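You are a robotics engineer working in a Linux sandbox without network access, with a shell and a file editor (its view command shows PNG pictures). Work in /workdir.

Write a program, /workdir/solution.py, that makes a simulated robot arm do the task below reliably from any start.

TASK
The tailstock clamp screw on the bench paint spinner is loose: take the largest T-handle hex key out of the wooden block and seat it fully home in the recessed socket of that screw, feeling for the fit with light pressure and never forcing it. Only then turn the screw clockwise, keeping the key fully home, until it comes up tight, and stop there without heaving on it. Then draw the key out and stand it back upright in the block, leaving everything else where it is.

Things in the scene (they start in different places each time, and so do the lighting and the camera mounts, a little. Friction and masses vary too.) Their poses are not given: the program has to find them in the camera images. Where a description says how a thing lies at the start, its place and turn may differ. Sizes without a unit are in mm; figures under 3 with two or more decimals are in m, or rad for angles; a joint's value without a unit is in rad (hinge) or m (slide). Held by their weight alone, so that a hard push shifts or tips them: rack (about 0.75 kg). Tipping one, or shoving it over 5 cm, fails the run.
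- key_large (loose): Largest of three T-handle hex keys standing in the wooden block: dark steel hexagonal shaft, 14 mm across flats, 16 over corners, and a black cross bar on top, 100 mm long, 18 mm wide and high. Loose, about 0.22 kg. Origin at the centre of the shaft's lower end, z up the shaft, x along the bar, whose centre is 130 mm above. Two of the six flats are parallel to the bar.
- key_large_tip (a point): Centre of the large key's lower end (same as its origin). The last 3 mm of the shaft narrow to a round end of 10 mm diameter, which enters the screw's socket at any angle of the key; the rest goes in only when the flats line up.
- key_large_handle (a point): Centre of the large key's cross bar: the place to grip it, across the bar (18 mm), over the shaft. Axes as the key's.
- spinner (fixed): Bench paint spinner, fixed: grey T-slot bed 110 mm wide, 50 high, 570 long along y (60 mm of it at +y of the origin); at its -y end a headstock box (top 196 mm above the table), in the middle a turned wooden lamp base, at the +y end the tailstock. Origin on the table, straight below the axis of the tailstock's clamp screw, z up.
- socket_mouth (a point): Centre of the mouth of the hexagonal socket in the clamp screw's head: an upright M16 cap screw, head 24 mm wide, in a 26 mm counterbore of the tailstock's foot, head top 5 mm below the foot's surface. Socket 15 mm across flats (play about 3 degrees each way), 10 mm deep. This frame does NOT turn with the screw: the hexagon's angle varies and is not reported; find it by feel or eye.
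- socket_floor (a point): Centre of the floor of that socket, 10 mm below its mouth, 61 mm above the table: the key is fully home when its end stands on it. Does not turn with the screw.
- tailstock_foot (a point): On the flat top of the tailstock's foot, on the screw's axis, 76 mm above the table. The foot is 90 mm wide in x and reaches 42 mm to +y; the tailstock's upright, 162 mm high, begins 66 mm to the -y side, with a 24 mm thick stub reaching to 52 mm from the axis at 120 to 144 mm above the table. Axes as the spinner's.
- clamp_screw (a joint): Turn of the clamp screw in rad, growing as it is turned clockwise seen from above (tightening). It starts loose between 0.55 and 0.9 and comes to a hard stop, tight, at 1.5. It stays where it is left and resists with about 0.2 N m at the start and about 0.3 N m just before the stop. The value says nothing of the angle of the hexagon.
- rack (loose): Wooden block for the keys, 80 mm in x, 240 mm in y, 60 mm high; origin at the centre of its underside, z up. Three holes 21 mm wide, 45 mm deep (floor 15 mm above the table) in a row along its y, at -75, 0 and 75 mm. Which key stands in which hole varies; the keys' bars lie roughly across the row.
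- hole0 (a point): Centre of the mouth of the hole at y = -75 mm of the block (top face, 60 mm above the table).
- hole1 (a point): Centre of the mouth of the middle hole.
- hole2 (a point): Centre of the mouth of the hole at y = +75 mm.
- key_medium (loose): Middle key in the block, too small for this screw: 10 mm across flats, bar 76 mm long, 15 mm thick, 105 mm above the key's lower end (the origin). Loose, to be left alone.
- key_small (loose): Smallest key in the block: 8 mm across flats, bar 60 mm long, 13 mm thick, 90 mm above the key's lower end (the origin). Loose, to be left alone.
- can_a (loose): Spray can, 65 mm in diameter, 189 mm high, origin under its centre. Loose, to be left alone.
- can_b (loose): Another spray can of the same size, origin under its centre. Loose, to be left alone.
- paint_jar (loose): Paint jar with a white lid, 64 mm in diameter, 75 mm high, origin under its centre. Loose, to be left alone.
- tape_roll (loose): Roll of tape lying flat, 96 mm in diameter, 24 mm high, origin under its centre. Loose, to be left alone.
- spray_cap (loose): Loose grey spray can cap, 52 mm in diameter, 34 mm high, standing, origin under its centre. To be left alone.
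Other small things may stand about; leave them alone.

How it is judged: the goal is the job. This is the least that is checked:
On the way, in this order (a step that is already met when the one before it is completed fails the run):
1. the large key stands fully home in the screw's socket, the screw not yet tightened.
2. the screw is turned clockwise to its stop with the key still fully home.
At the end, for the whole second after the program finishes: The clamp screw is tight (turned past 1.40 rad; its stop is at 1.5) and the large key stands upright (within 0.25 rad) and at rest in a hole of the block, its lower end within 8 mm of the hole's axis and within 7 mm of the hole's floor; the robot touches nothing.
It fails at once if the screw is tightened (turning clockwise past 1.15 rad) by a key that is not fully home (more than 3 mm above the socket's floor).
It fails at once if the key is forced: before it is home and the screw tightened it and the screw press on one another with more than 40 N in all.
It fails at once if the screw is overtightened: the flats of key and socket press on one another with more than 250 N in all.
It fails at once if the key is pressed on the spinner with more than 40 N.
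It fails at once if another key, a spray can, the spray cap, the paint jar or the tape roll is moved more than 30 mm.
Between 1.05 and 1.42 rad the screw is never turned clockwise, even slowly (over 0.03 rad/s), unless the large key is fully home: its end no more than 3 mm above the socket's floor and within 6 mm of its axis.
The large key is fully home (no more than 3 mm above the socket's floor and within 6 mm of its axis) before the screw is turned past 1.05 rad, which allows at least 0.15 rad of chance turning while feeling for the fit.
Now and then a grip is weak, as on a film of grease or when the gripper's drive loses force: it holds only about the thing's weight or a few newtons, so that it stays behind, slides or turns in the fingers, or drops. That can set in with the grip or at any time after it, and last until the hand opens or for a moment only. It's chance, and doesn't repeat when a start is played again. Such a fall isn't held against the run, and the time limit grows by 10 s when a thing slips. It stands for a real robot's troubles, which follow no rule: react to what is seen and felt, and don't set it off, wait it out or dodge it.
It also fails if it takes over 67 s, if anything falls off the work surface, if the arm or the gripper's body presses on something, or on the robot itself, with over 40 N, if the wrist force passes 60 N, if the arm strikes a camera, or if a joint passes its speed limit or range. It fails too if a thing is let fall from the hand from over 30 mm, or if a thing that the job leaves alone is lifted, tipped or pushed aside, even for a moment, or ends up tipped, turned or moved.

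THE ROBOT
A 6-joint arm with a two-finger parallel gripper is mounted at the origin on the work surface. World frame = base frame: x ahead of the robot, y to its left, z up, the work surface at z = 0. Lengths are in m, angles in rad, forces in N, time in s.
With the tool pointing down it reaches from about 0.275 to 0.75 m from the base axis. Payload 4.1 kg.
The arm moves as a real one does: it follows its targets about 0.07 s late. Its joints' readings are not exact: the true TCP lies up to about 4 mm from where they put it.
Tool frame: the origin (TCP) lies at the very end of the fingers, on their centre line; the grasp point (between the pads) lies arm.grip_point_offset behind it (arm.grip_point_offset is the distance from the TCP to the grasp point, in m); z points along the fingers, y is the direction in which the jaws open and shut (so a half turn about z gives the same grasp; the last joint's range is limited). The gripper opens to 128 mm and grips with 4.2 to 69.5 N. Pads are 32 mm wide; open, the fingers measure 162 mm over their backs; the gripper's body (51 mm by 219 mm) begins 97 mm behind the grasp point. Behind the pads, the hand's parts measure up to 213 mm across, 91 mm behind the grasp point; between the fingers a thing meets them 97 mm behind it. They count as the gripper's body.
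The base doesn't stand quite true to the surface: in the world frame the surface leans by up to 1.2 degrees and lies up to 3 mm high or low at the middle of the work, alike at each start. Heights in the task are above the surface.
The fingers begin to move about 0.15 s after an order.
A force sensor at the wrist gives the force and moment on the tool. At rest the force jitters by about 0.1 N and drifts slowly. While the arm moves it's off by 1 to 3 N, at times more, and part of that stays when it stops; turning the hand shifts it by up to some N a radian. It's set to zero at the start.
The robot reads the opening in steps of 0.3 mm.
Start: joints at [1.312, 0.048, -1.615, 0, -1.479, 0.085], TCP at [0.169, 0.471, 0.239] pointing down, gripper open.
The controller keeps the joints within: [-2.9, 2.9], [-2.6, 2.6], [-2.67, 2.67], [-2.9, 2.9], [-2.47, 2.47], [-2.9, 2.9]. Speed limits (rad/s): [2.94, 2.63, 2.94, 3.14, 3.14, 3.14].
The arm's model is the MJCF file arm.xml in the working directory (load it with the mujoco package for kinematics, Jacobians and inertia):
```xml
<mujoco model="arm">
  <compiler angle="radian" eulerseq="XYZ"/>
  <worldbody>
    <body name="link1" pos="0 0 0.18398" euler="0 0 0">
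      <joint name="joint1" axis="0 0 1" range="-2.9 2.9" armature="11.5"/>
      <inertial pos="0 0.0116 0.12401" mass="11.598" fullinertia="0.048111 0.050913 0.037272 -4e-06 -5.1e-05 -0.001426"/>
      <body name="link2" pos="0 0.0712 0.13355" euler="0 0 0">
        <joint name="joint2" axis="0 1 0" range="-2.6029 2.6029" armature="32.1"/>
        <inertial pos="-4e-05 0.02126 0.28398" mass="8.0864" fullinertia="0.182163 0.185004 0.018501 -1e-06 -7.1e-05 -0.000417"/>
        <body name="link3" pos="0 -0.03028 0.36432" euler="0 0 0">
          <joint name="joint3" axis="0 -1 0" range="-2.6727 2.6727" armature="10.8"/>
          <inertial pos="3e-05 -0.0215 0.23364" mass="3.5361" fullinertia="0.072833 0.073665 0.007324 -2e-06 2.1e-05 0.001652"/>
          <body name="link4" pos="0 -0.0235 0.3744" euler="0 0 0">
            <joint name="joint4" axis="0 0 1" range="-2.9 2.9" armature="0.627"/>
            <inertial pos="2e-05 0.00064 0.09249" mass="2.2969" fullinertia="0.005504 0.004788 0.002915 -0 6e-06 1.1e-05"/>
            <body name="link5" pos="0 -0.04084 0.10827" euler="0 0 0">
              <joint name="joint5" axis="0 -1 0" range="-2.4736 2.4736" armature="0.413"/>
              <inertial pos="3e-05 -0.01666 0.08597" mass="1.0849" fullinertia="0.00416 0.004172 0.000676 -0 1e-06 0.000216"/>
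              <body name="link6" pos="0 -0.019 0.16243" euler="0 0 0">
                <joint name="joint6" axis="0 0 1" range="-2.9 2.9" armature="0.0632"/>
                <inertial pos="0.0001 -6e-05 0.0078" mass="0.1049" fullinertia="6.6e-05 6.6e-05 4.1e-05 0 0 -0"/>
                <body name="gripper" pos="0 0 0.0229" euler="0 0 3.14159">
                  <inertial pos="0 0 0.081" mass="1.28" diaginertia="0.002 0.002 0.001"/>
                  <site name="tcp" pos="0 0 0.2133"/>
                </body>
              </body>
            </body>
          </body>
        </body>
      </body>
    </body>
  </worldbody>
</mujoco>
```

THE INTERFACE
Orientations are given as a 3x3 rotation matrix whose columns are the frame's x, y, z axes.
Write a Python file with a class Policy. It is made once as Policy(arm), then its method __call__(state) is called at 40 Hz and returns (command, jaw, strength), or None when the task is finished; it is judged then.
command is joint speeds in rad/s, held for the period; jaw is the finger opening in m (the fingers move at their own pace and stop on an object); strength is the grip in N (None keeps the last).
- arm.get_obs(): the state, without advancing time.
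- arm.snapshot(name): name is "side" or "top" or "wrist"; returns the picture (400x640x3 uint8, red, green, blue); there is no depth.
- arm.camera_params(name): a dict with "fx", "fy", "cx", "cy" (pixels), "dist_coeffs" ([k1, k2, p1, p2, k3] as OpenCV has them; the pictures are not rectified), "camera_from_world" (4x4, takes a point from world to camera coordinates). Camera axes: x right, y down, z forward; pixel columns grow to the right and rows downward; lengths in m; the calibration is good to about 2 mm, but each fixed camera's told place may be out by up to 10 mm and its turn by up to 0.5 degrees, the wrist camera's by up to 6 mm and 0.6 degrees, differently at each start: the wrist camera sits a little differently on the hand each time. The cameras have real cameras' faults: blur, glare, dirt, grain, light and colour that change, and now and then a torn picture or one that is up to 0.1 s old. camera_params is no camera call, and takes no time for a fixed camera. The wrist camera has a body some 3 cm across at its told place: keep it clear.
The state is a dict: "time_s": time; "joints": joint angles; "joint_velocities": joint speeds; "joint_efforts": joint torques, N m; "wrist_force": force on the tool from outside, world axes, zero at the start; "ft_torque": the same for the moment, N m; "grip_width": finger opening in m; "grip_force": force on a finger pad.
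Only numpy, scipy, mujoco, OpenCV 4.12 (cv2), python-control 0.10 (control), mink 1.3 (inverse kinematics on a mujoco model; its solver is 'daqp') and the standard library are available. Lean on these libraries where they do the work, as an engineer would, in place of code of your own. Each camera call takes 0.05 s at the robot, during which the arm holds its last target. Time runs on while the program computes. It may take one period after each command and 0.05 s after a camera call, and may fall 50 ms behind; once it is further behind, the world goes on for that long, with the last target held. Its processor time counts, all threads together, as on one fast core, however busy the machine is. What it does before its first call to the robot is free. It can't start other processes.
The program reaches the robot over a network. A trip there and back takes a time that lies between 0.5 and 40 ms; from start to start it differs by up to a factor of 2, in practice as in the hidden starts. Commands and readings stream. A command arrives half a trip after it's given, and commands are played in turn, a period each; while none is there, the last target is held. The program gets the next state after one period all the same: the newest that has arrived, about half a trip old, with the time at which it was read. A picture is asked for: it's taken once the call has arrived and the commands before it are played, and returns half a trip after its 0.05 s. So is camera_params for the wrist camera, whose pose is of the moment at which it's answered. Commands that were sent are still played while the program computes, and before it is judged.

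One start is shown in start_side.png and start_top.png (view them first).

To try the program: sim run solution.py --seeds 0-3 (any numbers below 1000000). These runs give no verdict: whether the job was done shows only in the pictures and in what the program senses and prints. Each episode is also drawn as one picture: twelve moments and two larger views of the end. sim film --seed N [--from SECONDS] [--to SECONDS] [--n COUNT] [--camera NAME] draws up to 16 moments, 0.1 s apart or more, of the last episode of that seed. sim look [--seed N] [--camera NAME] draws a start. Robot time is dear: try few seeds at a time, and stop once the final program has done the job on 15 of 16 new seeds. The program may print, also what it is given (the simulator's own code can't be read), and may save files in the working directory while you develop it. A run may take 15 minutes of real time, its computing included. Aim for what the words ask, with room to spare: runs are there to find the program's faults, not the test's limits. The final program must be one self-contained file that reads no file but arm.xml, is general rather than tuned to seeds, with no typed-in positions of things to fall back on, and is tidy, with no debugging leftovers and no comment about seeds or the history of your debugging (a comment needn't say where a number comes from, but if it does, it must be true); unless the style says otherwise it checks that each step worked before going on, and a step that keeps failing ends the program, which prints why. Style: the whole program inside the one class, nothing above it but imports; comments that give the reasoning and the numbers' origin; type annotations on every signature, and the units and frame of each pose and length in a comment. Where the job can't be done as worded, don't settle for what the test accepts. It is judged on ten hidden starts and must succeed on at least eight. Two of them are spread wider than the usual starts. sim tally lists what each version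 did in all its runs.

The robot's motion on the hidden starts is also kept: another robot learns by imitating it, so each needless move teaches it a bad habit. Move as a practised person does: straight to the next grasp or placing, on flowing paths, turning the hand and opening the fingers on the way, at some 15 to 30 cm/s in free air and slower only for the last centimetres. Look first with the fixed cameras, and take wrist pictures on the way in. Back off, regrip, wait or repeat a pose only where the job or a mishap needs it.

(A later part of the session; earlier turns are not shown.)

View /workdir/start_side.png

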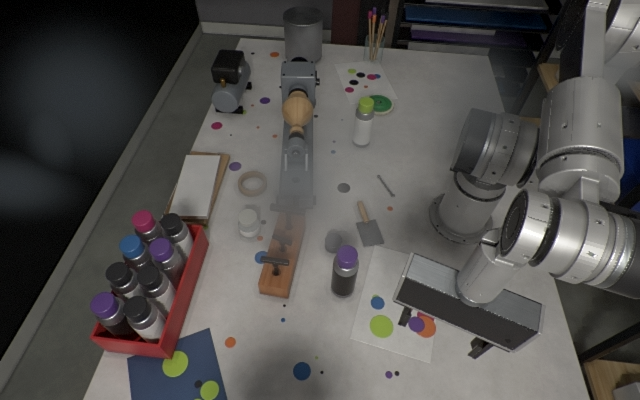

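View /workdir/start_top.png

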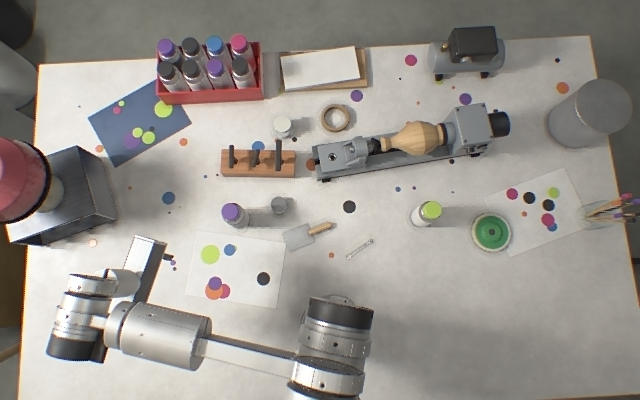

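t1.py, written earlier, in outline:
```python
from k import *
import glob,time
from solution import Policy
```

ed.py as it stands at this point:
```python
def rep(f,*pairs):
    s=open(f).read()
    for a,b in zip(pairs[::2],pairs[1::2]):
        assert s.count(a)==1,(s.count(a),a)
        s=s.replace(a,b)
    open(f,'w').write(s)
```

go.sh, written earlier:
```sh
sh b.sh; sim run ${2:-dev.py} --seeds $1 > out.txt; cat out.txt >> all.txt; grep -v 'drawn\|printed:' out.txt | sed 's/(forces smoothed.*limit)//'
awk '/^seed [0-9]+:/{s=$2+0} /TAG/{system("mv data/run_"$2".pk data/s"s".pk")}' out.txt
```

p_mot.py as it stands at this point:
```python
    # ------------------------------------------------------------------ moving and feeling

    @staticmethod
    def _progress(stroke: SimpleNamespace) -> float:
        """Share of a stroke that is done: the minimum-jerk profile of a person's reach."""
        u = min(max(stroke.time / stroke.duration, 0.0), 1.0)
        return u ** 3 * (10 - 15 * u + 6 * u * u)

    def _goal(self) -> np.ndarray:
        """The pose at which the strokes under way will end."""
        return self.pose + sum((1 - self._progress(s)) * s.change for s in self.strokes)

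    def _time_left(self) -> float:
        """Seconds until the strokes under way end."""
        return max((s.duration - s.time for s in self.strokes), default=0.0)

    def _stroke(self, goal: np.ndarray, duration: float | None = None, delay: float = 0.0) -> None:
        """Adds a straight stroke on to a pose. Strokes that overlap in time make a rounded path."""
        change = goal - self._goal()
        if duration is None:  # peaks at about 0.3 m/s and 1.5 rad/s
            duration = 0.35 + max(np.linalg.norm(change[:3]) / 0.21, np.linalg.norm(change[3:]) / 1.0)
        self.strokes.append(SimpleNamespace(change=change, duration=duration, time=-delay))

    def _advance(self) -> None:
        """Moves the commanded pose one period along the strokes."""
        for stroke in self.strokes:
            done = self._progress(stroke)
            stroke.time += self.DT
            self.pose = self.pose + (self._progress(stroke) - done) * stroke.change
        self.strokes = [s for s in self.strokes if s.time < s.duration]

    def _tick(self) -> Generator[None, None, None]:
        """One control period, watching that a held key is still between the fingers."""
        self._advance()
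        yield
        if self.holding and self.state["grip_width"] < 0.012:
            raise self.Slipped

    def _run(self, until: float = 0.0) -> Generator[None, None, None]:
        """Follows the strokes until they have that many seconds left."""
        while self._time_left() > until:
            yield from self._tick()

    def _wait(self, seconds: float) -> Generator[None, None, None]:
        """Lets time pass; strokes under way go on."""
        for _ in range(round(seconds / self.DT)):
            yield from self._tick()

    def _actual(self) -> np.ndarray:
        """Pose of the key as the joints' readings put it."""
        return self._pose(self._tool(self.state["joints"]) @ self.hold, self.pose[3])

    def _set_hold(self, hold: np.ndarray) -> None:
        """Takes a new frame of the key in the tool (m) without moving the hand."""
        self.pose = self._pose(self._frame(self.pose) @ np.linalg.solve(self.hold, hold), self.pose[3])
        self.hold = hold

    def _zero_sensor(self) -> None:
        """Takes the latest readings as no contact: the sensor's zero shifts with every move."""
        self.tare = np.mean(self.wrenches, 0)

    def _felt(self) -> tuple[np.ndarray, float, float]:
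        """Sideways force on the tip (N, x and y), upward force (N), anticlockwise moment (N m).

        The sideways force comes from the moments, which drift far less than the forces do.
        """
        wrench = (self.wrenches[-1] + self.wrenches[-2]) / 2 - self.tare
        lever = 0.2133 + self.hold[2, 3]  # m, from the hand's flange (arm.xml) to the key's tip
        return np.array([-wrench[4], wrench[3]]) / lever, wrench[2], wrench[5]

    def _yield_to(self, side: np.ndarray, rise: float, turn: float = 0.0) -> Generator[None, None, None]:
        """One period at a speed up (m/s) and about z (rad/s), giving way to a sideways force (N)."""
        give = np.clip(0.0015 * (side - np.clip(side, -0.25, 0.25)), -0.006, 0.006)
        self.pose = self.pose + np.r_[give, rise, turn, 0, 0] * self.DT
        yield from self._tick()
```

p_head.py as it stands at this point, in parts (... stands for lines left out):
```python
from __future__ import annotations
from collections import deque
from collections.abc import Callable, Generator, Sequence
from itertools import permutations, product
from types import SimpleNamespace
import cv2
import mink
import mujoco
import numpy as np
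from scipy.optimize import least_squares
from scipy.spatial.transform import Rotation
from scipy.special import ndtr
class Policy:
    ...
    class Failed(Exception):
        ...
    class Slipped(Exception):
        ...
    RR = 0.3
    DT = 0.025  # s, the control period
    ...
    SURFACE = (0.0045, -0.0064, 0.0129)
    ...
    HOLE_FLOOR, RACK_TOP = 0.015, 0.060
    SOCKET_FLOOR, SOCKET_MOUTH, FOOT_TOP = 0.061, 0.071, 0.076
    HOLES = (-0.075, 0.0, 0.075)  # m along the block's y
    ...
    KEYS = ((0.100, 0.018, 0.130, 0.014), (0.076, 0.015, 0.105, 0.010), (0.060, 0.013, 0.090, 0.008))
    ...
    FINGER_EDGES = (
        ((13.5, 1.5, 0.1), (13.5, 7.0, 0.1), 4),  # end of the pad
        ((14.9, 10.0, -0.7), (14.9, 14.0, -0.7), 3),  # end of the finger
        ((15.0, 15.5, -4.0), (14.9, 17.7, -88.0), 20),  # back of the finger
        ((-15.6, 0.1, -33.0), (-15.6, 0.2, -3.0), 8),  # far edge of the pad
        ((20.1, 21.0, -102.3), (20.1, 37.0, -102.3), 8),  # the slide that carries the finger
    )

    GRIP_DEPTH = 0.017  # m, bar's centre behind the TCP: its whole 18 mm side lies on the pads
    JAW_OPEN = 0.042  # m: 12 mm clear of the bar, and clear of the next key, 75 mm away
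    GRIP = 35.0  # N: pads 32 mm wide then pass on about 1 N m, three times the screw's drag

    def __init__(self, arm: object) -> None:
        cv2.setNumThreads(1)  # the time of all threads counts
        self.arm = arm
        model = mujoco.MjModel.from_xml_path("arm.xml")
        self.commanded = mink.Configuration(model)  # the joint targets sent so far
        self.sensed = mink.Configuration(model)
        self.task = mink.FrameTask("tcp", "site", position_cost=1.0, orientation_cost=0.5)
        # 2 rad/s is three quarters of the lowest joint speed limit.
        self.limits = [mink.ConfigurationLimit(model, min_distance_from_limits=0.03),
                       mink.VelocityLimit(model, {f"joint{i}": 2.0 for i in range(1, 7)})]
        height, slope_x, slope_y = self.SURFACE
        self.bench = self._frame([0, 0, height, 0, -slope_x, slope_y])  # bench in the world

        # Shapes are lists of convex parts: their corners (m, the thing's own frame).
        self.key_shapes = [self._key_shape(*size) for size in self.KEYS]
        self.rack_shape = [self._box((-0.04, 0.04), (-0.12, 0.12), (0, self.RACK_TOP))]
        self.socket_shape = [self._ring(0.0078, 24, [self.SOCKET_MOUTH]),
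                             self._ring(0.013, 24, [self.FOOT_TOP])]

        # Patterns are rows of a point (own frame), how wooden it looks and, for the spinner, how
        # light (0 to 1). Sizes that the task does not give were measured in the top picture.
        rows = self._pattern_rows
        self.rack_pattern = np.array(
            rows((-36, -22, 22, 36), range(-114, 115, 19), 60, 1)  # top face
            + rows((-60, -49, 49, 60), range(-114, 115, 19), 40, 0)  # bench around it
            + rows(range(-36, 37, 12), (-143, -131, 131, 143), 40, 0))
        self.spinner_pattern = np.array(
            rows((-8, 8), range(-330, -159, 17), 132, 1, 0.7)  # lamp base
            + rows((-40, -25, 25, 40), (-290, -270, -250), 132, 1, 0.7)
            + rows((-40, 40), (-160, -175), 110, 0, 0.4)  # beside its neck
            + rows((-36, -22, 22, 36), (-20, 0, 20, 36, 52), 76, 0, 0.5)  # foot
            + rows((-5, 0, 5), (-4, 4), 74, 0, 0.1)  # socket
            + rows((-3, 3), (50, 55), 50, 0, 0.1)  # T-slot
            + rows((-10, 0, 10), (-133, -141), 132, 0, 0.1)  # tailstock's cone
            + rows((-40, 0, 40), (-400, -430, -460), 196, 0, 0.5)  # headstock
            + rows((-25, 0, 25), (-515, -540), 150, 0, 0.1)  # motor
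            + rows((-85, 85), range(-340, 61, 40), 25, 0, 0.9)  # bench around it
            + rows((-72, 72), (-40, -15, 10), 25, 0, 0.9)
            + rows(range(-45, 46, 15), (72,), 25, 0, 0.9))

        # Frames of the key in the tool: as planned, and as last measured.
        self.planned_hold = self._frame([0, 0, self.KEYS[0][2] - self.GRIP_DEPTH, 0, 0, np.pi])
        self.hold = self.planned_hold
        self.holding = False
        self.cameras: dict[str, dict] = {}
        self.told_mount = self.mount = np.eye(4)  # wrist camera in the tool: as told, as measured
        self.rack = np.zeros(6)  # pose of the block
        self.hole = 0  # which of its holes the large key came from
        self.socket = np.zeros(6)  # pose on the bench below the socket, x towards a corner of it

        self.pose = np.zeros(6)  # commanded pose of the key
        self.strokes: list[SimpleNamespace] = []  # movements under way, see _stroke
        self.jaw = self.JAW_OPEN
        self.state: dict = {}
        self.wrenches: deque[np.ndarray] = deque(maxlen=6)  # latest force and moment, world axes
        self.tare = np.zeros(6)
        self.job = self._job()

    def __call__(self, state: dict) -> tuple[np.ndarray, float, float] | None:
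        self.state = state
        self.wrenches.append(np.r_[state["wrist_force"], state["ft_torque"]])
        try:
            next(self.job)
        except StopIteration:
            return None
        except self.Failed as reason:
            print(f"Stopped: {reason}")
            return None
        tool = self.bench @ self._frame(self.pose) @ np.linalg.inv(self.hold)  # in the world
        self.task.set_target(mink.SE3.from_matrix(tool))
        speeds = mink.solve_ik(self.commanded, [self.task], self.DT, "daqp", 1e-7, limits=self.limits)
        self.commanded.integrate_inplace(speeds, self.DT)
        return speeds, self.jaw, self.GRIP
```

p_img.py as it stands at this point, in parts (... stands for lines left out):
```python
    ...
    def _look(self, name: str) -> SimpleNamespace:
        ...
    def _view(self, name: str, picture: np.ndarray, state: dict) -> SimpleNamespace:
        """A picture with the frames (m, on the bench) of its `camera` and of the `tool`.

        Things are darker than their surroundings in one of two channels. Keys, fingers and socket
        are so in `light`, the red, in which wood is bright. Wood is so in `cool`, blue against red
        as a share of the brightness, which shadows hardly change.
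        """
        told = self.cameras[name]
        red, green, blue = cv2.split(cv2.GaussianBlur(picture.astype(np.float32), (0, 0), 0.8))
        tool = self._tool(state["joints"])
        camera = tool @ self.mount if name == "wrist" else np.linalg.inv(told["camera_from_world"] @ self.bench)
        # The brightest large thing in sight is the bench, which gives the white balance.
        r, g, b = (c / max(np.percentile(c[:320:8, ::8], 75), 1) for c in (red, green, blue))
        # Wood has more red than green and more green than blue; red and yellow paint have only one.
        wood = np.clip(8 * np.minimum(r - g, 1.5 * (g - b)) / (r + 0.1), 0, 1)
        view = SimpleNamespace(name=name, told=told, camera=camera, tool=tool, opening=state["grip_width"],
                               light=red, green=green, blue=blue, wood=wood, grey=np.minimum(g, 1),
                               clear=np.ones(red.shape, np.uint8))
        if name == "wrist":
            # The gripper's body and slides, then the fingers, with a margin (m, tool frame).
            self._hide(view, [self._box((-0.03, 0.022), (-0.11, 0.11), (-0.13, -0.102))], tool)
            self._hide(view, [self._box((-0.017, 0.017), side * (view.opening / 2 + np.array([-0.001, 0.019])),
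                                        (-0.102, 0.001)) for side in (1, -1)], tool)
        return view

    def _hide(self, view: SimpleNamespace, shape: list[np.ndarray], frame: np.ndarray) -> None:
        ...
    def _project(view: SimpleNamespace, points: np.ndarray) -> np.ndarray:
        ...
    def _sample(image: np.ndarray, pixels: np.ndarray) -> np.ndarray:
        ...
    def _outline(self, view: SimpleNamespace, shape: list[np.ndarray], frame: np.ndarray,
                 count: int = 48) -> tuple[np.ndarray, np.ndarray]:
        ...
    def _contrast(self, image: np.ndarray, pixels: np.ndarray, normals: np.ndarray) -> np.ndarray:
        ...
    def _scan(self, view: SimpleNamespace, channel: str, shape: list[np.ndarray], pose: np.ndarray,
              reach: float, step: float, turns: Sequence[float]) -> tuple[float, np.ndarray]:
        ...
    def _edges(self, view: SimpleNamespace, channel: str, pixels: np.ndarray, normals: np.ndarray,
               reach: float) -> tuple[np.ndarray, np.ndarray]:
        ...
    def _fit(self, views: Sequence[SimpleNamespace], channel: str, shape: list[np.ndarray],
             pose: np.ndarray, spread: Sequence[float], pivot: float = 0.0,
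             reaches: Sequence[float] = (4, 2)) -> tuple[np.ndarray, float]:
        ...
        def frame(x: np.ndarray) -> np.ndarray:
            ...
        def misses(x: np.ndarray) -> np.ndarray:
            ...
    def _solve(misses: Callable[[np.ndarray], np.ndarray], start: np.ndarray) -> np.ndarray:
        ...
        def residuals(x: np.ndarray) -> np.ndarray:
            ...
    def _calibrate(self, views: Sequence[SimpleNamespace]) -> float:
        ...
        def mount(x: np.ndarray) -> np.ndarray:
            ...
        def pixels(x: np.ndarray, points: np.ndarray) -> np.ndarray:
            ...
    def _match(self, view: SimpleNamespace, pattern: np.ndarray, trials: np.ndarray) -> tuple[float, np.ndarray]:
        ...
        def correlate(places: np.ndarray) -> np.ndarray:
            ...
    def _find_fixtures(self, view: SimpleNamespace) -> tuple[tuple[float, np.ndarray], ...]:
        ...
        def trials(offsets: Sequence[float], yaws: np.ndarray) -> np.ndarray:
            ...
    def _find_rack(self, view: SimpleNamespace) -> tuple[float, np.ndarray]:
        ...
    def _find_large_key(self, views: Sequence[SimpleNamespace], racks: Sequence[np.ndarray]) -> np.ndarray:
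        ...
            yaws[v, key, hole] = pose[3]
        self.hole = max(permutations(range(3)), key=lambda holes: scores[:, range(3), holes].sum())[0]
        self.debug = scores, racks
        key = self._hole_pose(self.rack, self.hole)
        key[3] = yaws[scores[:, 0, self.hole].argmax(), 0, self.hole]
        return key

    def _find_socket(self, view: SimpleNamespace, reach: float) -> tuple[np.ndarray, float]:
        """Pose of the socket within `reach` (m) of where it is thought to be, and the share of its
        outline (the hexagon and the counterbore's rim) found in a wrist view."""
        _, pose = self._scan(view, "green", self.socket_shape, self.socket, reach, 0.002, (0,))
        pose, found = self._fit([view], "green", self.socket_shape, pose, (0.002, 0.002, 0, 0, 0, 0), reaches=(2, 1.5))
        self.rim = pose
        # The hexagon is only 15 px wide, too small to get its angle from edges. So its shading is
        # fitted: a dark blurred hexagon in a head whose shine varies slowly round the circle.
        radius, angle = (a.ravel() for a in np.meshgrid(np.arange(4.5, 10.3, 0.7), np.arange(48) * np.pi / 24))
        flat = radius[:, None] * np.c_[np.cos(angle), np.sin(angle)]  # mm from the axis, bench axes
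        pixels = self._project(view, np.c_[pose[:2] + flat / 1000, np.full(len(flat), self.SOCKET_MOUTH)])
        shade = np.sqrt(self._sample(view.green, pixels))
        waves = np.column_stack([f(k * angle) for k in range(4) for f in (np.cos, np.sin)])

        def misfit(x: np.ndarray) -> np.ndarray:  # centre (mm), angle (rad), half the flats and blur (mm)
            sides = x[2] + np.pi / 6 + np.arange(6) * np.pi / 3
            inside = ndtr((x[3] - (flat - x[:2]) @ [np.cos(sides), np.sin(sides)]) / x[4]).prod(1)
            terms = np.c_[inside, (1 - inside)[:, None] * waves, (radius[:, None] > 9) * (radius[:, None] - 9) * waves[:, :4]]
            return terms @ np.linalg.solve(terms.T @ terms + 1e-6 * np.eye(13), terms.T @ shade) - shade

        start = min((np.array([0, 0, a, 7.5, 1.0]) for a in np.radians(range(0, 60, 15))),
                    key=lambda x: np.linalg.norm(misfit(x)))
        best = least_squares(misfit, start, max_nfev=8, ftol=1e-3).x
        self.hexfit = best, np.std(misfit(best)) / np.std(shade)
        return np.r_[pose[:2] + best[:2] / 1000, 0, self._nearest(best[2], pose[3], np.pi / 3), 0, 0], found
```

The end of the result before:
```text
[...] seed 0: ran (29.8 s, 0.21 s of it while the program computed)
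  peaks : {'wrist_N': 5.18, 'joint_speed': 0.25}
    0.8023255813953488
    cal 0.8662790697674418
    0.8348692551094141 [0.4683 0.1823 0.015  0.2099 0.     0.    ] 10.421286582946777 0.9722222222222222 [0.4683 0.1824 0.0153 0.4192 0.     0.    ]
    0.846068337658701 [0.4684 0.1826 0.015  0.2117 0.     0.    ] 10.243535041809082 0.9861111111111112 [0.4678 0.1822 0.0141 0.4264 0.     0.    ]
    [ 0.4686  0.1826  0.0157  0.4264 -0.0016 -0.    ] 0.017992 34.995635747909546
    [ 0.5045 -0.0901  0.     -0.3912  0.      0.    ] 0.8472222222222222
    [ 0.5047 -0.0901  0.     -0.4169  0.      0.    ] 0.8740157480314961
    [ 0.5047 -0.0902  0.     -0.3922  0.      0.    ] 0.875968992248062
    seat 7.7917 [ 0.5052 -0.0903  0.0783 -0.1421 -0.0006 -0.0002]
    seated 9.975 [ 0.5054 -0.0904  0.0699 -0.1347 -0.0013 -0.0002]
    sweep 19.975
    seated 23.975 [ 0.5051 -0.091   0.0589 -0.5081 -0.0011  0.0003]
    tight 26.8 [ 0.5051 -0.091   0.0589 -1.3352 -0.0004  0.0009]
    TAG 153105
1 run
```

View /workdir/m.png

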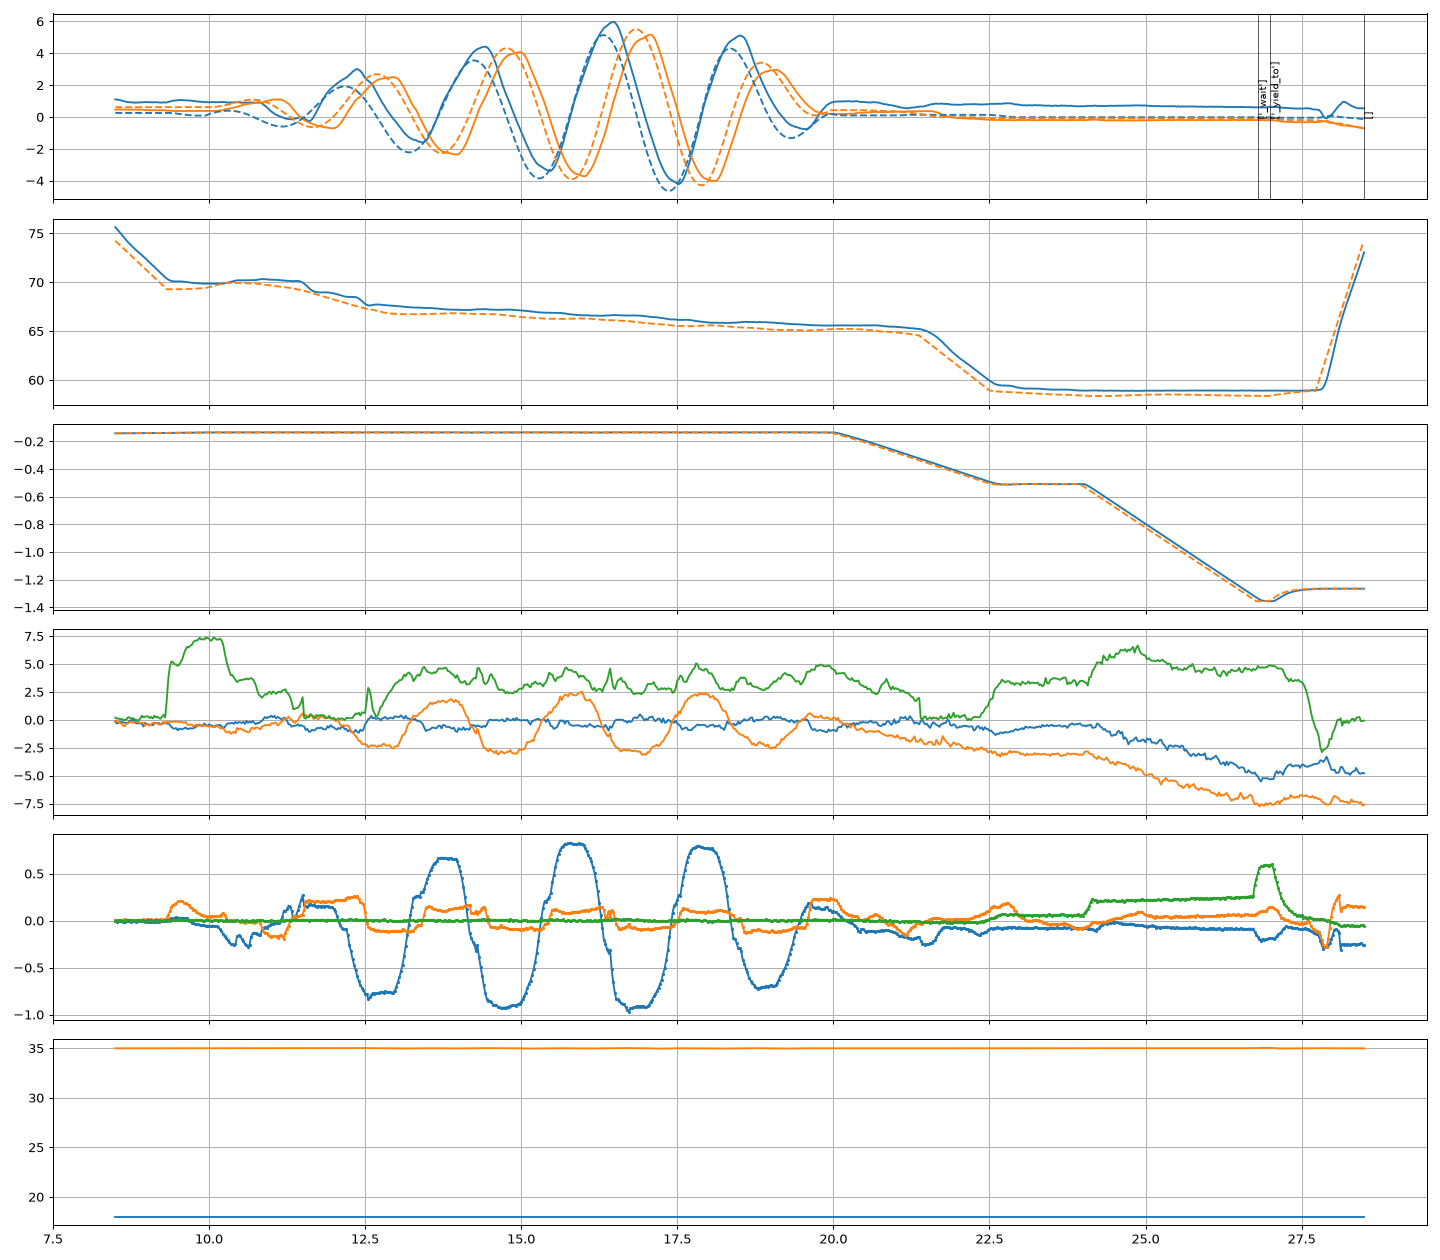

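```bash
cd /workdir; cat > t5.py <<'E'
from t1 import *
import sys
d=pickle.load(open('data/s0.pk','rb'));S=Policy(None);S.cameras=d['cams'];S.mount=d['mount'];V=[]
P=[p for p in d['pics'] if p['n']=='side'];sock=P[1]['socket']
for p in P[:2]:
    v=S._view('side',p['im'],p['o0']);f=14;im=cv2.resize(p['im'],None,fx=f,fy=f,interpolation=cv2.INTER_CUBIC);im=cv2.convertScaleAbs(im,alpha=1.8)
    draw(S,im,v,S.socket_shape[1:],sock,f);draw(S,im,v,[S._ring(.0075,12,[0,.12])],S._pose(v.tool@p['hold'],0),f,(0,255,0))
    V.append(im[130*f:195*f,280*f:330*f])
cv2.imwrite('m2.png',np.hstack(V)[...,::-1])
E
python t5.py; sim film --seed 0 --from 14 --to 29.5 --n 8
```

View /workdir/m2.png

```text
picture: /workdir/pics/part_0_0.png
```

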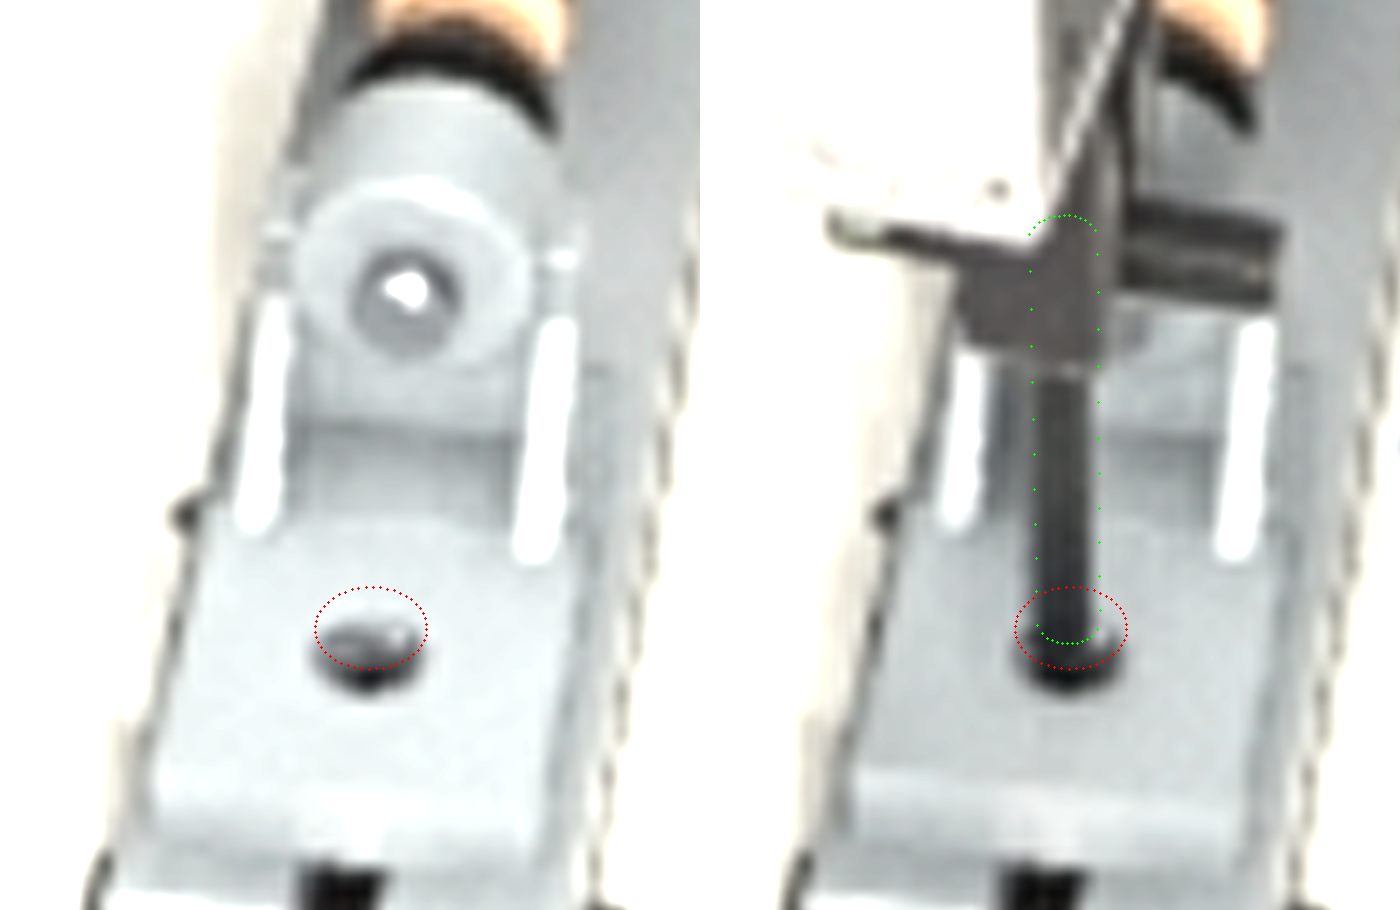

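```bash
cd /workdir; cat > p_job.py <<'E'
    # ------------------------------------------------------------------ the job

    def _job(self) -> Generator[None, None, None]:
        """The whole task. After a slip it finds the key again and goes on from where that is."""
        key, place = self._survey(), "rack"
        for _ in range(5):
            try:
                yield from self._pick(key, place)
                if not self.tight:
                    if place == "rack":
                        yield from self._carry_to_socket()
                    yield from self._seat()
                    yield from self._tighten()
                    place = "socket"
                if place == "socket":
                    yield from self._draw_out()
                    yield from self._carry_to_rack()
                yield from self._stand_in_rack()
                yield from self._let_go()
                key, place = yield from self._locate_key()
                if place == "rack":
                    return
            except self.Slipped as mishap:
                print(f"{self.state['time_s']:.1f} s: {mishap}; taking the key again")
                yield from self._let_go()
                key, place = yield from self._locate_key()
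        raise self.Failed("the key keeps slipping")

    def _survey(self) -> np.ndarray:
        """Finds block, spinner and large key from the start pose; returns the key's rough pose."""
        self.commanded.update(self.state["joints"])
        self.pose = self._actual()
        self.cameras = {name: self.arm.camera_params(name) for name in ("wrist", "top", "side")}
        self.told_mount = self.mount = np.linalg.inv(
            self.cameras["wrist"]["camera_from_world"] @ self.bench @ self._tool(self.state["joints"]))
        for _ in range(4):  # a picture may be torn
            self.first = {name: self._look(name) for name in self.cameras}
            fixed = [self.first["top"], self.first["side"]]
            found = self._find_fixtures(fixed[0])
            if min(score for score, _ in found) < 0.75:  # a clean view scores 0.8 to 0.9
                found = [max(pair, key=lambda f: f[0]) for pair in zip(found, self._find_fixtures(fixed[1]))]
            (rack_score, self.rack), (spinner_score, self.spinner) = found
            print('D survey', found)
            if min(rack_score, spinner_score) > 0.55 and self._calibrate([self.first["wrist"]]) > 0.4:
                racks = [self._find_rack(view)[1] for view in fixed]
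                self.rack, self.socket = np.mean(racks, 0), self.spinner
                return self._find_large_key(fixed, racks)
        raise self.Failed("cannot make out the block, the spinner or the fingers in the pictures")

    def _pick(self, key: np.ndarray, place: str) -> Generator[None, None, None]:
        """Grips the key that stands at about this pose, in the "rack" or the "socket"."""
        self.jaw = self.JAW_OPEN
        if np.linalg.norm(self.pose[:2] - key[:2]) > 0.03:
            # 85 mm up, the fingers pass over the spray cans and the camera has the block in view.
            self._stroke(self._at(key, key[2] + 0.085))
            yield from self._run(until=0.3)
            self._stroke(self._at(key, key[2] + 0.04), 0.9)  # the fingers stay 14 mm above the bar
            sightings = 0
            for _ in range(8):
                view = self._look("wrist")
                if not sightings:
                    self._calibrate([self.first["wrist"], view])
                seen = self._find_standing_key(view, place, key[3], 0.25 if _ < 3 else 0.9)
                if seen is not None:
                    key, sightings = seen, sightings + 1
                    if sightings == 2:  # the second is taken at low speed, when its age matters little
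                        break
                    self._stroke(self._at(key, self._goal()[2]), 0.7)
                yield from self._wait(0.2)
            else:
                raise self.Failed("the wrist camera does not see the large key where it should stand")
        self._stroke(np.r_[key[:2], self._goal()[2], key[3:]], 0.45)
        self._stroke(key, 0.95)
        yield from self._run(until=0.1)  # the fingers start 0.15 s after the order
        yield from self._close(self.KEYS[0][1])
        # The pads have centred and squared the bar; along it and in pitch the key is as it stood.
        hold = self._pose(np.linalg.solve(self._tool(self.state["joints"]), self._frame(key)), 0)
        self._set_hold(self._frame([hold[0], 0, hold[2], 0, hold[4], np.pi]))
        self.bar_seen = self._bar_in_hand(self._look("wrist"))
        print('D hold', self.state['time_s'], hold, self.bar_seen)

    def _close(self, width: float) -> Generator[None, None, None]:
        """Shuts the fingers and checks that they bear on something of this width (m)."""
        self.jaw = 0.0
        for _ in range(40):
            yield from self._tick()
            if self.state["grip_force"] > 0.8 * self.grip and abs(self.state["grip_width"] - width) < 0.002:
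                self.holding = True
                return
        raise self.Slipped("the fingers got no firm hold")

    def _carry_to_socket(self) -> Generator[None, None, None]:
        """Lifts the key out of the block and brings it over the socket, its flats lined up."""
        # The bar hides what is straight below it, so the path eases off 45 mm short of the screw,
        # across the bar, for the pictures.
        yaw = self._nearest(self.spinner[3], self.pose[3], np.pi)
        viewpoint = np.r_[self._apply(self._frame(self.spinner), np.array([0, 0.045, 0])), yaw, 0, 0]
        height = self._clearance(self.pose, viewpoint)
        self._stroke(self._at(self.pose, height))
        self._stroke(self._at(viewpoint, height), delay=0.4)  # by then the tip has left the hole
        yield from self._run(until=0.5)
        self._stroke(self._at(viewpoint, self.FOOT_TOP + 0.028), 0.9)  # room for a key that slid
        yield from self._wait(0.2)
        sightings = []
        for _ in range(10):
            view = self._look("wrist")
            bar = self._bar_in_hand(view)
            socket, found = self._find_socket(view, 0.008 if sightings else 0.036)
            print('D socket', self.state['time_s'], socket, found, self.hexfit, bar)
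            if found > 0.45:
                self.socket = socket
                sightings.append(socket)
                # A stale or torn picture would disagree with its neighbour.
                if len(sightings) > 1 and np.all(abs(sightings[-2] - socket) <= [0.001, 0.001, 0, 0.1, 0, 0]):
                    break
            yield from self._wait(0.15)
        if not sightings:
            raise self.Failed("the wrist camera does not see the socket")
        self.socket[3] = np.mean(sightings[-2:], 0)[3]
        above = self._at(self.socket, self._goal()[2])
        above[3] = self._nearest(above[3], yaw + 0.2, np.pi / 3)  # leaves room to turn clockwise
        self._stroke(above, 0.8)
        self._stroke(self._at(above, self.FOOT_TOP + 0.002), 0.9)
        yield from self._run()

    def _seat(self) -> Generator[None, None, None]:
        """Lowers the key into the socket by feel, until it stands on the floor with its flats bearing."""
        search = SimpleNamespace(level=np.inf, radius=0.0, phase=0.0)
        middle, sweep = self.pose[3], -0.06  # rad: the turning to and fro, and its present end
        heights: deque[float] = deque(maxlen=8)
        touched = self.pose[2] < self.SOCKET_MOUTH + 0.002
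        for tick in range(round(14 / self.DT)):
            now = self._actual()
            if tick == 0 or not touched and tick < 12 and self._felt()[1] < 2:
                self._zero_sensor()
            side, up, twist = self._felt()
            heights.append(now[2])
            gap = now[2] - self.SOCKET_FLOOR
            if not touched and up > 1.5: print('D touch', self.state['time_s'], now - self.socket)
            touched = touched or up > 1.5 or np.linalg.norm(side) > 0.4
            # The drive's friction leaves the arm up to 1 mm off its target: take that out on the way.
            slide = np.zeros(2) if touched or tick < 4 else 3.0 * (self.socket - now)[:2]
            turn = 2.0 * (twist - np.clip(twist, -0.015, 0.015))  # rad/s: gives way to the flats
            if gap < -0.005:
                raise self.Slipped("the fingers slid down the key")
            if up > 1.5 and gap < 0.0035:  # half way between the floor and where wrong flats would rest
                if twist > 0.05 and up > 2 and np.ptp(heights) < 0.0003:
                    print('D home', self.state['time_s'], now - self.socket)
                    return
                turn -= 0.15  # take up the play; stalls at 0.09 N m, half of what turns the screw
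            elif up > 1.5:
                # Once the round end is in (3 mm below the head), only the angle can be wrong.
                slide = self._circle(search, now[2], 0.001 if gap < 0.008 and tick < 280 else 0.006)
                if (self.pose[3] - middle) / sweep > 1:
                    sweep *= -2
                turn += 0.15 * np.sign(sweep)
            yield from self._feel_on(side, slide, self._press(up, 0.006), turn)
        raise self.Failed("the key does not go home in the socket")

    def _tighten(self) -> Generator[None, None, None]:
        """Turns clockwise, pressing lightly, until the moment jumps at the stop; then eases off."""
        start = self._actual()
        drags: deque[float] = deque([0.25] * 20, maxlen=20)
        while True:
            side, up, twist = self._felt()
            now = self._actual()
            turned = start[3] - now[3]
            if twist > max(np.median(drags) + 0.13, 0.38):  # the screw's drag is 0.2 to 0.3 N m
                break
            drags.append(twist)
            if self.state["grip_width"] > 0.0195 or self.state["grip_force"] < 0.4 * self.grip:
                raise self.Slipped("the bar is prising the fingers open")
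            if not -0.005 < now[2] - start[2] < 0.0015:
                raise self.Slipped("the hand does not stay at the height of the seated key")
            if turned > 1.3:  # 0.95 rad at most, and the play
                raise self.Failed("the screw does not come up tight")
            # The stop is at least 0.6 rad away; met at 0.3 rad/s, the moment peaks near 0.55 N m.
            speed = np.interp(turned, (0, 0.06, 0.42, 0.52), (0.25, 0.6, 0.6, 0.3)) if not self.begun else 0.3
            try:
                yield from self._feel_on(side, np.zeros(2), self._press(up, 0.002), -speed)
            finally:
                pass
        self.tight = True
        print('D tight', self.state['time_s'], turned, twist, np.median(drags))

    def _draw_out(self) -> Generator[None, None, None]:
        """Unloads the flats, then pulls the key straight up out of the socket."""
        # Back by the wind-up of the wrist (0.06 rad) and half the play, too little to move the screw.
        if self._felt()[2] > 0.2:
            self._stroke(self.pose + [0, 0, 0, 0.12, 0, 0], 0.4)
            yield from self._run()
        for tick in range(round(4 / self.DT)):
            if self._actual()[2] > self.SOCKET_MOUTH - 0.002:
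                return
            side, up, twist = self._felt()
            yield from self._feel_on(side, np.zeros(2), np.clip(0.003 * (up + 10), 0, min(0.03, 0.005 * tick)),
                                     twist - np.clip(twist, -0.08, 0.08))
        raise self.Failed("the key sticks in the socket")

    def _carry_to_rack(self) -> Generator[None, None, None]:
        """Brings the key's tip to just above its hole, the bar across the row."""
        hole = self._hole_pose(self.rack, self.hole)
        across = self._nearest(hole[3], self.pose[3], np.pi)
        hole[3] = np.clip(self.pose[3], across - 0.15, across + 0.15)
        height = self._clearance(self.pose, hole)
        self._stroke(self._at(self.pose, height))
        self._stroke(self._at(hole, height), delay=0.2)  # by then the tip has left the counterbore
        yield from self._run(until=0.6)
        self._stroke(self._at(hole, self.RACK_TOP + 0.005), 1.0)
        yield from self._wait(0.3)
        print('D back', self._bar_in_hand(self._look("wrist")))
        yield from self._run(until=0.05)

    def _stand_in_rack(self) -> Generator[None, None, None]:
        """Lowers the key into its hole until the floor takes its weight."""
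        search = SimpleNamespace(level=np.inf, radius=0.0, phase=0.0)
        for tick in range(round(10 / self.DT)):
            if tick == 0 or tick < 8 and self._felt()[1] < 2:
                self._zero_sensor()
            side, up, _ = self._felt()
            height = self._actual()[2]
            if height < self.HOLE_FLOOR - 0.005 or up > 2.5 and height < self.HOLE_FLOOR + 0.004:
                print('D down', self.state['time_s'], self._actual() - self._hole_pose(self.rack, self.hole))
                return
            # Slow at the rim and at the floor: a touch gives about 1.5 N for each mm/s.
            speed = np.interp(self.pose[2], (0.017, 0.028, 0.046, 0.056), (0.008, 0.06, 0.06, 0.016))
            slide = self._circle(search, height, 0.012) if up > 2.5 else np.zeros(2)
            yield from self._feel_on(side, slide, self._press(up - 1, speed))
        raise self.Failed("the key does not go down into its hole")

    def _let_go(self) -> Generator[None, None, None]:
        """Opens the fingers and lifts them clear of the bar."""
        self.holding, self.jaw, self.strokes = False, self.JAW_OPEN, []
        self._set_hold(self.planned_hold)
        yield from self._wait(0.25)
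        self._stroke(self._at(self.pose, self.pose[2] + 0.06), 0.7)
        yield from self._run()

    def _locate_key(self) -> Generator[None, None, tuple[np.ndarray, str]]:
        """Pose of the key, and whether it stands in the "rack" or the "socket"."""
        for _ in range(3):
            view = self._look("wrist")
            for place in ("rack", "socket"):
                key = self._find_standing_key(view, place, self.pose[3], 0.9)
                if key is not None:
                    return key, place
            yield from self._wait(0.1)
        self._look("top"); self._look("side")
        raise self.Failed("the key is lost")

E
python - <<'E'
from ed import rep
s=open('p_mot.py').read()
s=s[:s.index("    def _yield_to")]+'''    @staticmethod
    def _press(up: float, speed: float) -> float:
        """Upward speed (m/s) that sinks at `speed` while free and settles on 4 N in contact.

        The arm gives about 10 N/mm and answers 0.12 s late, which allows 0.5 mm/s for each N.
        """
        return float(np.interp(up, (0.7, 1.8, 4, 12, 25), (-speed, -0.0011, 0, 0.004, 0.02)))

    def _circle(self, search: SimpleNamespace, height: float, widest: float) -> np.ndarray:
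        """Speed (m/s, bench x and y) along a spiral out to `widest` (m), a turn every 0.8 s.

        It starts afresh whenever the tip's height (m) has dropped, for then it is nearer the middle.
        """
        if height < search.level - 0.0009:
            search.level, search.radius = height, 0.0
        growth = max(widest / 3, 0.002) if search.radius < widest else 0.0
        search.radius += growth * self.DT
        search.phase += 8 * self.DT
        speed = (growth + 8j * search.radius) * np.exp(1j * search.phase)
        return np.array([speed.real, speed.imag])

    def _feel_on(self, side: np.ndarray, slide: np.ndarray, rise: float,
                 turn: float = 0.0) -> Generator[None, None, None]:
        """One period at given speeds (m/s, rad/s, bench axes), giving way to a sideways force (N)."""
        give = np.clip(0.002 * (side - np.clip(side, -0.25, 0.25)), -0.006, 0.006)
        self.pose = self.pose + np.r_[slide + give, rise, turn, 0, 0] * self.DT
        yield from self._tick()

    def _clearance(self, start: np.ndarray, end: np.ndarray) -> float:
        """Height (m) at which the key's tip clears all that stands between two poses."""
        path = np.linspace(start[:2], end[:2], 40)
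        # A spray can shows as a brightly coloured cap, 189 mm up, in both fixed pictures.
        beside = np.array(list(product((-0.03, 0, 0.03), repeat=2)))
        caps = np.insert((path[:, None] + beside).reshape(-1, 2), 2, 0.185, 1)
        if np.all([self._sample(view.paint, self._project(view, caps)) > 0.3
                   for view in (self.first["top"], self.first["side"])], 0).any():
            return 0.21
        others = np.array([self._hole_pose(self.rack, h)[:2] for h in range(3) if h != self.hole])
        if np.linalg.norm(path[:, None] - others, axis=2).min() < 0.065:
            return 0.148  # the medium key's bar reaches 128 mm
        return self.FOOT_TOP + 0.034

'''
s=s.replace("raise self.Slipped\n",'raise self.Slipped("the key has left the fingers")\n')
open('p_mot.py','w').write(s)
rep('p_job.py','''            try:
                yield from self._feel_on(side, np.zeros(2), self._press(up, 0.002), -speed)
            finally:
                pass
''','''            yield from self._feel_on(side, np.zeros(2), self._press(up, 0.002), -speed)
''',"(0.25, 0.6, 0.6, 0.3)) if not self.begun else 0.3","(0.25, 0.6, 0.6, 0.3))","np.interp(turned,","np.interp(self.turned,","turned = start[3] - now[3]","self.turned = before + start[3] - now[3]","if turned > 1.3","if self.turned - before > 1.3","        start = self._actual()\n","        start, before = self._actual(), self.turned\n","'time_s'], turned","'time_s'], self.turned")
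rep('p_head.py',"GRIP = 35.0  # N: pads 32 mm wide then pass on about 1 N m, three times the screw's drag","GRIP = 55.0  # N: firm, for only the pads' friction keeps the key from swinging about them","self.jaw, self.GRIP","self.jaw, self.grip","        self.jaw = self.JAW_OPEN\n","        self.jaw, self.grip = self.JAW_OPEN, self.GRIP\n        self.turned = 0.0  # rad that the seated key has been turned clockwise\n        self.tight = False\n")
rep('p_img.py',"wood=wood,","wood=wood, paint=abs(g - b) / (np.maximum(g, b) + 0.05) * (wood < 0.3),","    def _find_socket",'''    def _find_standing_key(self, view: SimpleNamespace, place: str, yaw: float, doubt: float) -> np.ndarray | None:
        """Pose of the large key, if a wrist view shows it standing in the "rack" or the "socket"
        with its bar within `doubt` of `yaw` (rad)."""
        if place == "rack":
            score, rack = self._find_rack(view)
            if score > 0.55:
                self.rack = rack
            upright = self._hole_pose(self.rack, self.hole)
        else:
            upright, score = self._at(self.socket, self.SOCKET_FLOOR), 0
        upright[3] = yaw
        bar, height = self.key_shapes[0][:1], self.KEYS[0][2]
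        _, key = self._scan(view, "light", bar, upright, 0.021, 0.003, np.arange(-doubt, doubt + 0.01, 0.1))
        key, found = self._fit([view], "light", bar, key, (0.003, 0.003, 0.001, 0.1, 0, 0), height, (5, 2))
        print('D key', self.state['time_s'], place, score, found, key, (key - upright)[:3] * 1000)
        if found < 0.6:
            return None
        # A bar further off the axis than the shaft's 3 mm of play belongs to a key that leans on the rim.
        off = key[:2] - upright[:2]
        lean = np.zeros(2) if np.linalg.norm(off) < 0.006 else off * (1 - 0.003 / np.linalg.norm(off)) / 0.085
        along, across = self._frame(key)[:2, :2].T @ lean
        return np.r_[key[:2] - height * lean, upright[2], key[3], along, -across]

    def _bar_in_hand(self, view: SimpleNamespace) -> np.ndarray:
        """How far the held bar's end appears from where it should be (m, key x and z) in a wrist
        view, in which the bar is then marked as hiding what is behind it."""
        frame = view.tool @ self.hold
        seen, found = self._fit([view], "light", self.key_shapes[0][:1], self._pose(frame, 0),
                                (0.003, 0.0005, 0.006, 0, 0, 0), reaches=(8, 3))
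        self._hide(view, self.key_shapes[0][:1], self._frame(seen))
        return np.r_[np.linalg.solve(frame, self._frame(seen))[:3, 3] * 1000, found]

    def _find_socket''')
E
sh go.sh 0-3
```

```text
seed 0: ran (20.47 s, 0.31 s of it while the program computed)
  peaks : {'wrist_N': 12.35, 'joint_speed': 0.54}
    D survey [(0.8534250149566289, array([0.4525, 0.2684, 0.    , 0.224 , 0.    , 0.    ])), (0.8984533428417963, array([ 0.5141, -0.0885,  0.    , -0.0356,  0.    ,  0.    ]))]
    D key 2.475 rack 0.8255584689035419 0.9444444444444444 [0.4682 0.1824 0.0154 0.4205 0.     0.    ] [-0.1393  0.1804  0.3591]
    D key 2.725 rack 0.8316341374001177 0.9861111111111112 [0.4678 0.1822 0.0141 0.4244 0.     0.    ] [-0.5945 -0.3582 -0.9036]
    D hold 3.9583 [-0.0012 -0.0001  0.1138 -0.0001 -0.0018 -3.1415] [-0.8557 -0.1125 -4.6751  0.9286]
    D socket 5.5583 [ 0.5045 -0.0901  0.     -0.4341  0.      0.    ] 0.7430555555555556 (array([0.3955, 0.0849, 0.6131, 6.5869, 1.3777]), 0.113156437472326) [ 0.0805 -0.2434 -2.2869  0.8966]
    D socket 5.7667 [ 0.5046 -0.0903  0.     -0.4291  0.      0.    ] 0.8055555555555556 (array([ 0.2123, -0.0008,  0.6181,  6.6292,  1.2771]), 0.09950942474380592) [-0.6272 -0.1194 -3.2001  0.7857]
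    D touch 8.1667 [ 0.      0.0001  0.0703  1.0475 -0.0009 -0.0008]
    D home 10.9167 [-0.0007 -0.0016  0.0605  0.9855 -0.0013 -0.0011]
    D tight 12.9667 0.8328144446124663 0.4170772285671734 0.24254233062287792
    D back [-0.5993 -0.0115 -3.1043  0.9286]
    D down 18.1167 [ 0.0008  0.0005 -0.0001 -0.15   -0.0016  0.0006]
    D key 19.0667 rack 0.7808311262187662 0.9444444444444444 [0.4692 0.1831 0.0134 0.062  0.     0.    ] [ 1.1754  0.4406 -1.6135]
    TAG 153105
seed 1: ran (22.02 s, 0.22 s of it while the program computed)
  peaks : {'wrist_N': 17.6, 'joint_speed': 0.39}
    D survey ((0.9205392174316006, array([ 0.3775,  0.3739,  0.    , -0.108 ,  0.    ,  0.    ])), (0.8165779413741828, array([0.5324, 0.0184, 0.    , 0.2944, 0.    , 0.    ])))
    D key 2.0083 rack 0.8665537986495885 0.9861111111111112 [ 0.3858  0.3629  0.0169 -0.3254  0.      0.    ] [ 2.0986 -0.215   1.9147]
    D key 2.2583 rack 0.8334231341129174 1.0 [ 0.3854  0.3631  0.0157 -0.3201  0.      0.    ] [ 0.7353 -0.1139  0.6553]
    D hold 3.4917 [-0.0007  0.0012  0.114  -0.0001 -0.001   3.1396] [-1.2033  0.2764 -3.532   0.9286]
    D socket 5.5667 [0.5404 0.0065 0.     0.5155 0.     0.    ] 0.9513888888888888 (array([ 0.1836,  0.4521, -0.5317,  6.1316,  3.4588]), 0.14789642000968853) [-0.611   0.4817 -2.8365  0.9643]
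    D socket 5.7667 [0.5405 0.0067 0.     0.5283 0.     0.    ] 0.9513888888888888 (array([ 0.5415,  0.2994, -0.5189,  6.4723,  2.85  ]), 0.1440509400314577) [-0.0207 -0.0897  5.8279  0.7143]
    D touch 8.1 [-0.     -0.0003  0.0707 -0.0005 -0.0011 -0.0004]
    Stopped: the key does not go home in the socket
    TAG 155127
seed 2: ran (24.84 s, 0.27 s of it while the program computed)
  peaks : {'wrist_N': 9.43, 'joint_speed': 0.57}
    D survey ((0.8774523394388136, array([ 0.62  ,  0.2529,  0.    , -0.044 ,  0.    ,  0.    ])), (0.8987925331373977, array([ 0.5196, -0.0935,  0.    , -0.0036,  0.    ,  0.    ])))
    D key 2.8083 rack 0.7776889069469208 0.9861111111111112 [0.6078 0.2498 0.0158 0.2311 0.     0.    ] [-0.6287 -0.2701  0.8271]
    D key 3.0583 rack 0.7687664843557024 0.9861111111111112 [0.6076 0.2498 0.0152 0.2352 0.     0.    ] [-0.7176 -0.4289  0.2349]
    D hold 4.2917 [-0.0012 -0.      0.114  -0.0004 -0.0019  3.1412] [-0.6394  0.2335 -4.0276  0.8929]
    4.8 s: the key has left the fingers; taking the key again
    D key 5.7167 rack 0.81838502954333 0.9166666666666666 [0.6093 0.2494 0.0157 0.2345 0.     0.    ] [ 0.7637 -0.9209  0.7246]
    D hold 6.95 [-0.0017  0.0001  0.1145 -0.0001 -0.0029  3.1414] [-2.2689 -0.3031 -3.7354  0.8571]
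    D socket 8.95 [ 0.5088 -0.0933  0.     -0.337   0.      0.    ] 0.8472222222222222 (array([0.3039, 0.5075, 0.7102, 6.6588, 1.7264]), 0.16832142122938165) [-1.4144 -0.1565 -2.566   0.7857]
    D socket 9.1583 [ 0.5089 -0.0932  0.     -0.3607  0.      0.    ] 0.875 (array([0.1583, 0.5149, 0.6865, 6.7346, 1.5601]), 0.16136665630738525) [-1.6923 -0.2784 -2.7902  0.8571]
    D touch 11.7583 [ 0.     -0.      0.0691  1.0475 -0.0008 -0.001 ]
    D home 14.5583 [ 0.0005 -0.0016  0.0593  0.9782 -0.0012 -0.0009]
    D tight 16.9083 0.9227830018812635 0.42555019175541936 0.2903180446450833
    D back [-1.6628 -0.2031 -2.5286  0.9286]
    D down 22.4833 [ 0.0008  0.0003 -0.0002 -0.15   -0.0012  0.0007]
    D key 23.4333 rack 0.7800975584021644 0.9166666666666666 [ 0.6079  0.2516  0.0145 -0.1974  0.      0.    ] [-0.5259  0.9124 -0.5265]
    TAG 156041
seed 3: ran (21.54 s, 0.28 s of it while the program computed)
  peaks : {'wrist_N': 13.16, 'joint_speed': 0.32}
    D survey ((0.8463900843318944, array([ 0.4225,  0.348 ,  0.    , -0.02  ,  0.    ,  0.    ])), (0.9108267209764666, array([ 0.4888, -0.1999,  0.    ,  0.1744,  0.    ,  0.    ])))
    D key 1.9667 rack 0.7944548576623522 0.9583333333333334 [ 0.4151  0.2805  0.0167 -0.175   0.      0.    ] [0.9224 0.2189 1.657 ]
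    D key 2.225 rack 0.7690762455601531 0.9861111111111112 [ 0.415   0.28    0.0146 -0.1729  0.      0.    ] [-1.0097  0.0217 -0.3832]
    D hold 3.45 [-0.0009  0.001   0.1139  0.0001 -0.0014  3.1401] [-0.9241 -0.0254 -3.9886  0.8929]
    D socket 6.0583 [ 0.4875 -0.189   0.      0.3402  0.      0.    ] 0.8541666666666666 (array([0.025 , 0.1202, 0.3402, 6.5076, 1.2486]), 0.1461492086316044) [-0.7833  0.1498 -2.8884  0.75  ]
    D socket 6.2583 [ 0.4875 -0.189   0.      0.3748  0.      0.    ] 0.9097222222222222 (array([0.0654, 0.2116, 0.3748, 6.613 , 1.1993]), 0.13026233100966744) [-0.8484  0.047  -3.9734  0.75  ]
    D touch 8.7083 [-0.     -0.      0.07    0.0001 -0.0009 -0.0008]
    D home 11.2833 [-0.0012 -0.0006  0.0602 -0.113  -0.0012 -0.0008]
    D tight 13.0833 0.7569256899037895 0.43741121291689006 0.295171937899059
    D back [-0.8531 -0.0131 -5.9032  0.9643]
    D down 19.1917 [ 0.0008  0.0005 -0.0001 -0.15   -0.0011  0.001 ]
    D key 20.1417 rack 0.7576660592867568 0.9285714285714286 [ 0.4164  0.2801  0.0152 -0.1917  0.      0.    ] [0.9439 0.5869 0.1978]
    TAG 156642
4 run
```

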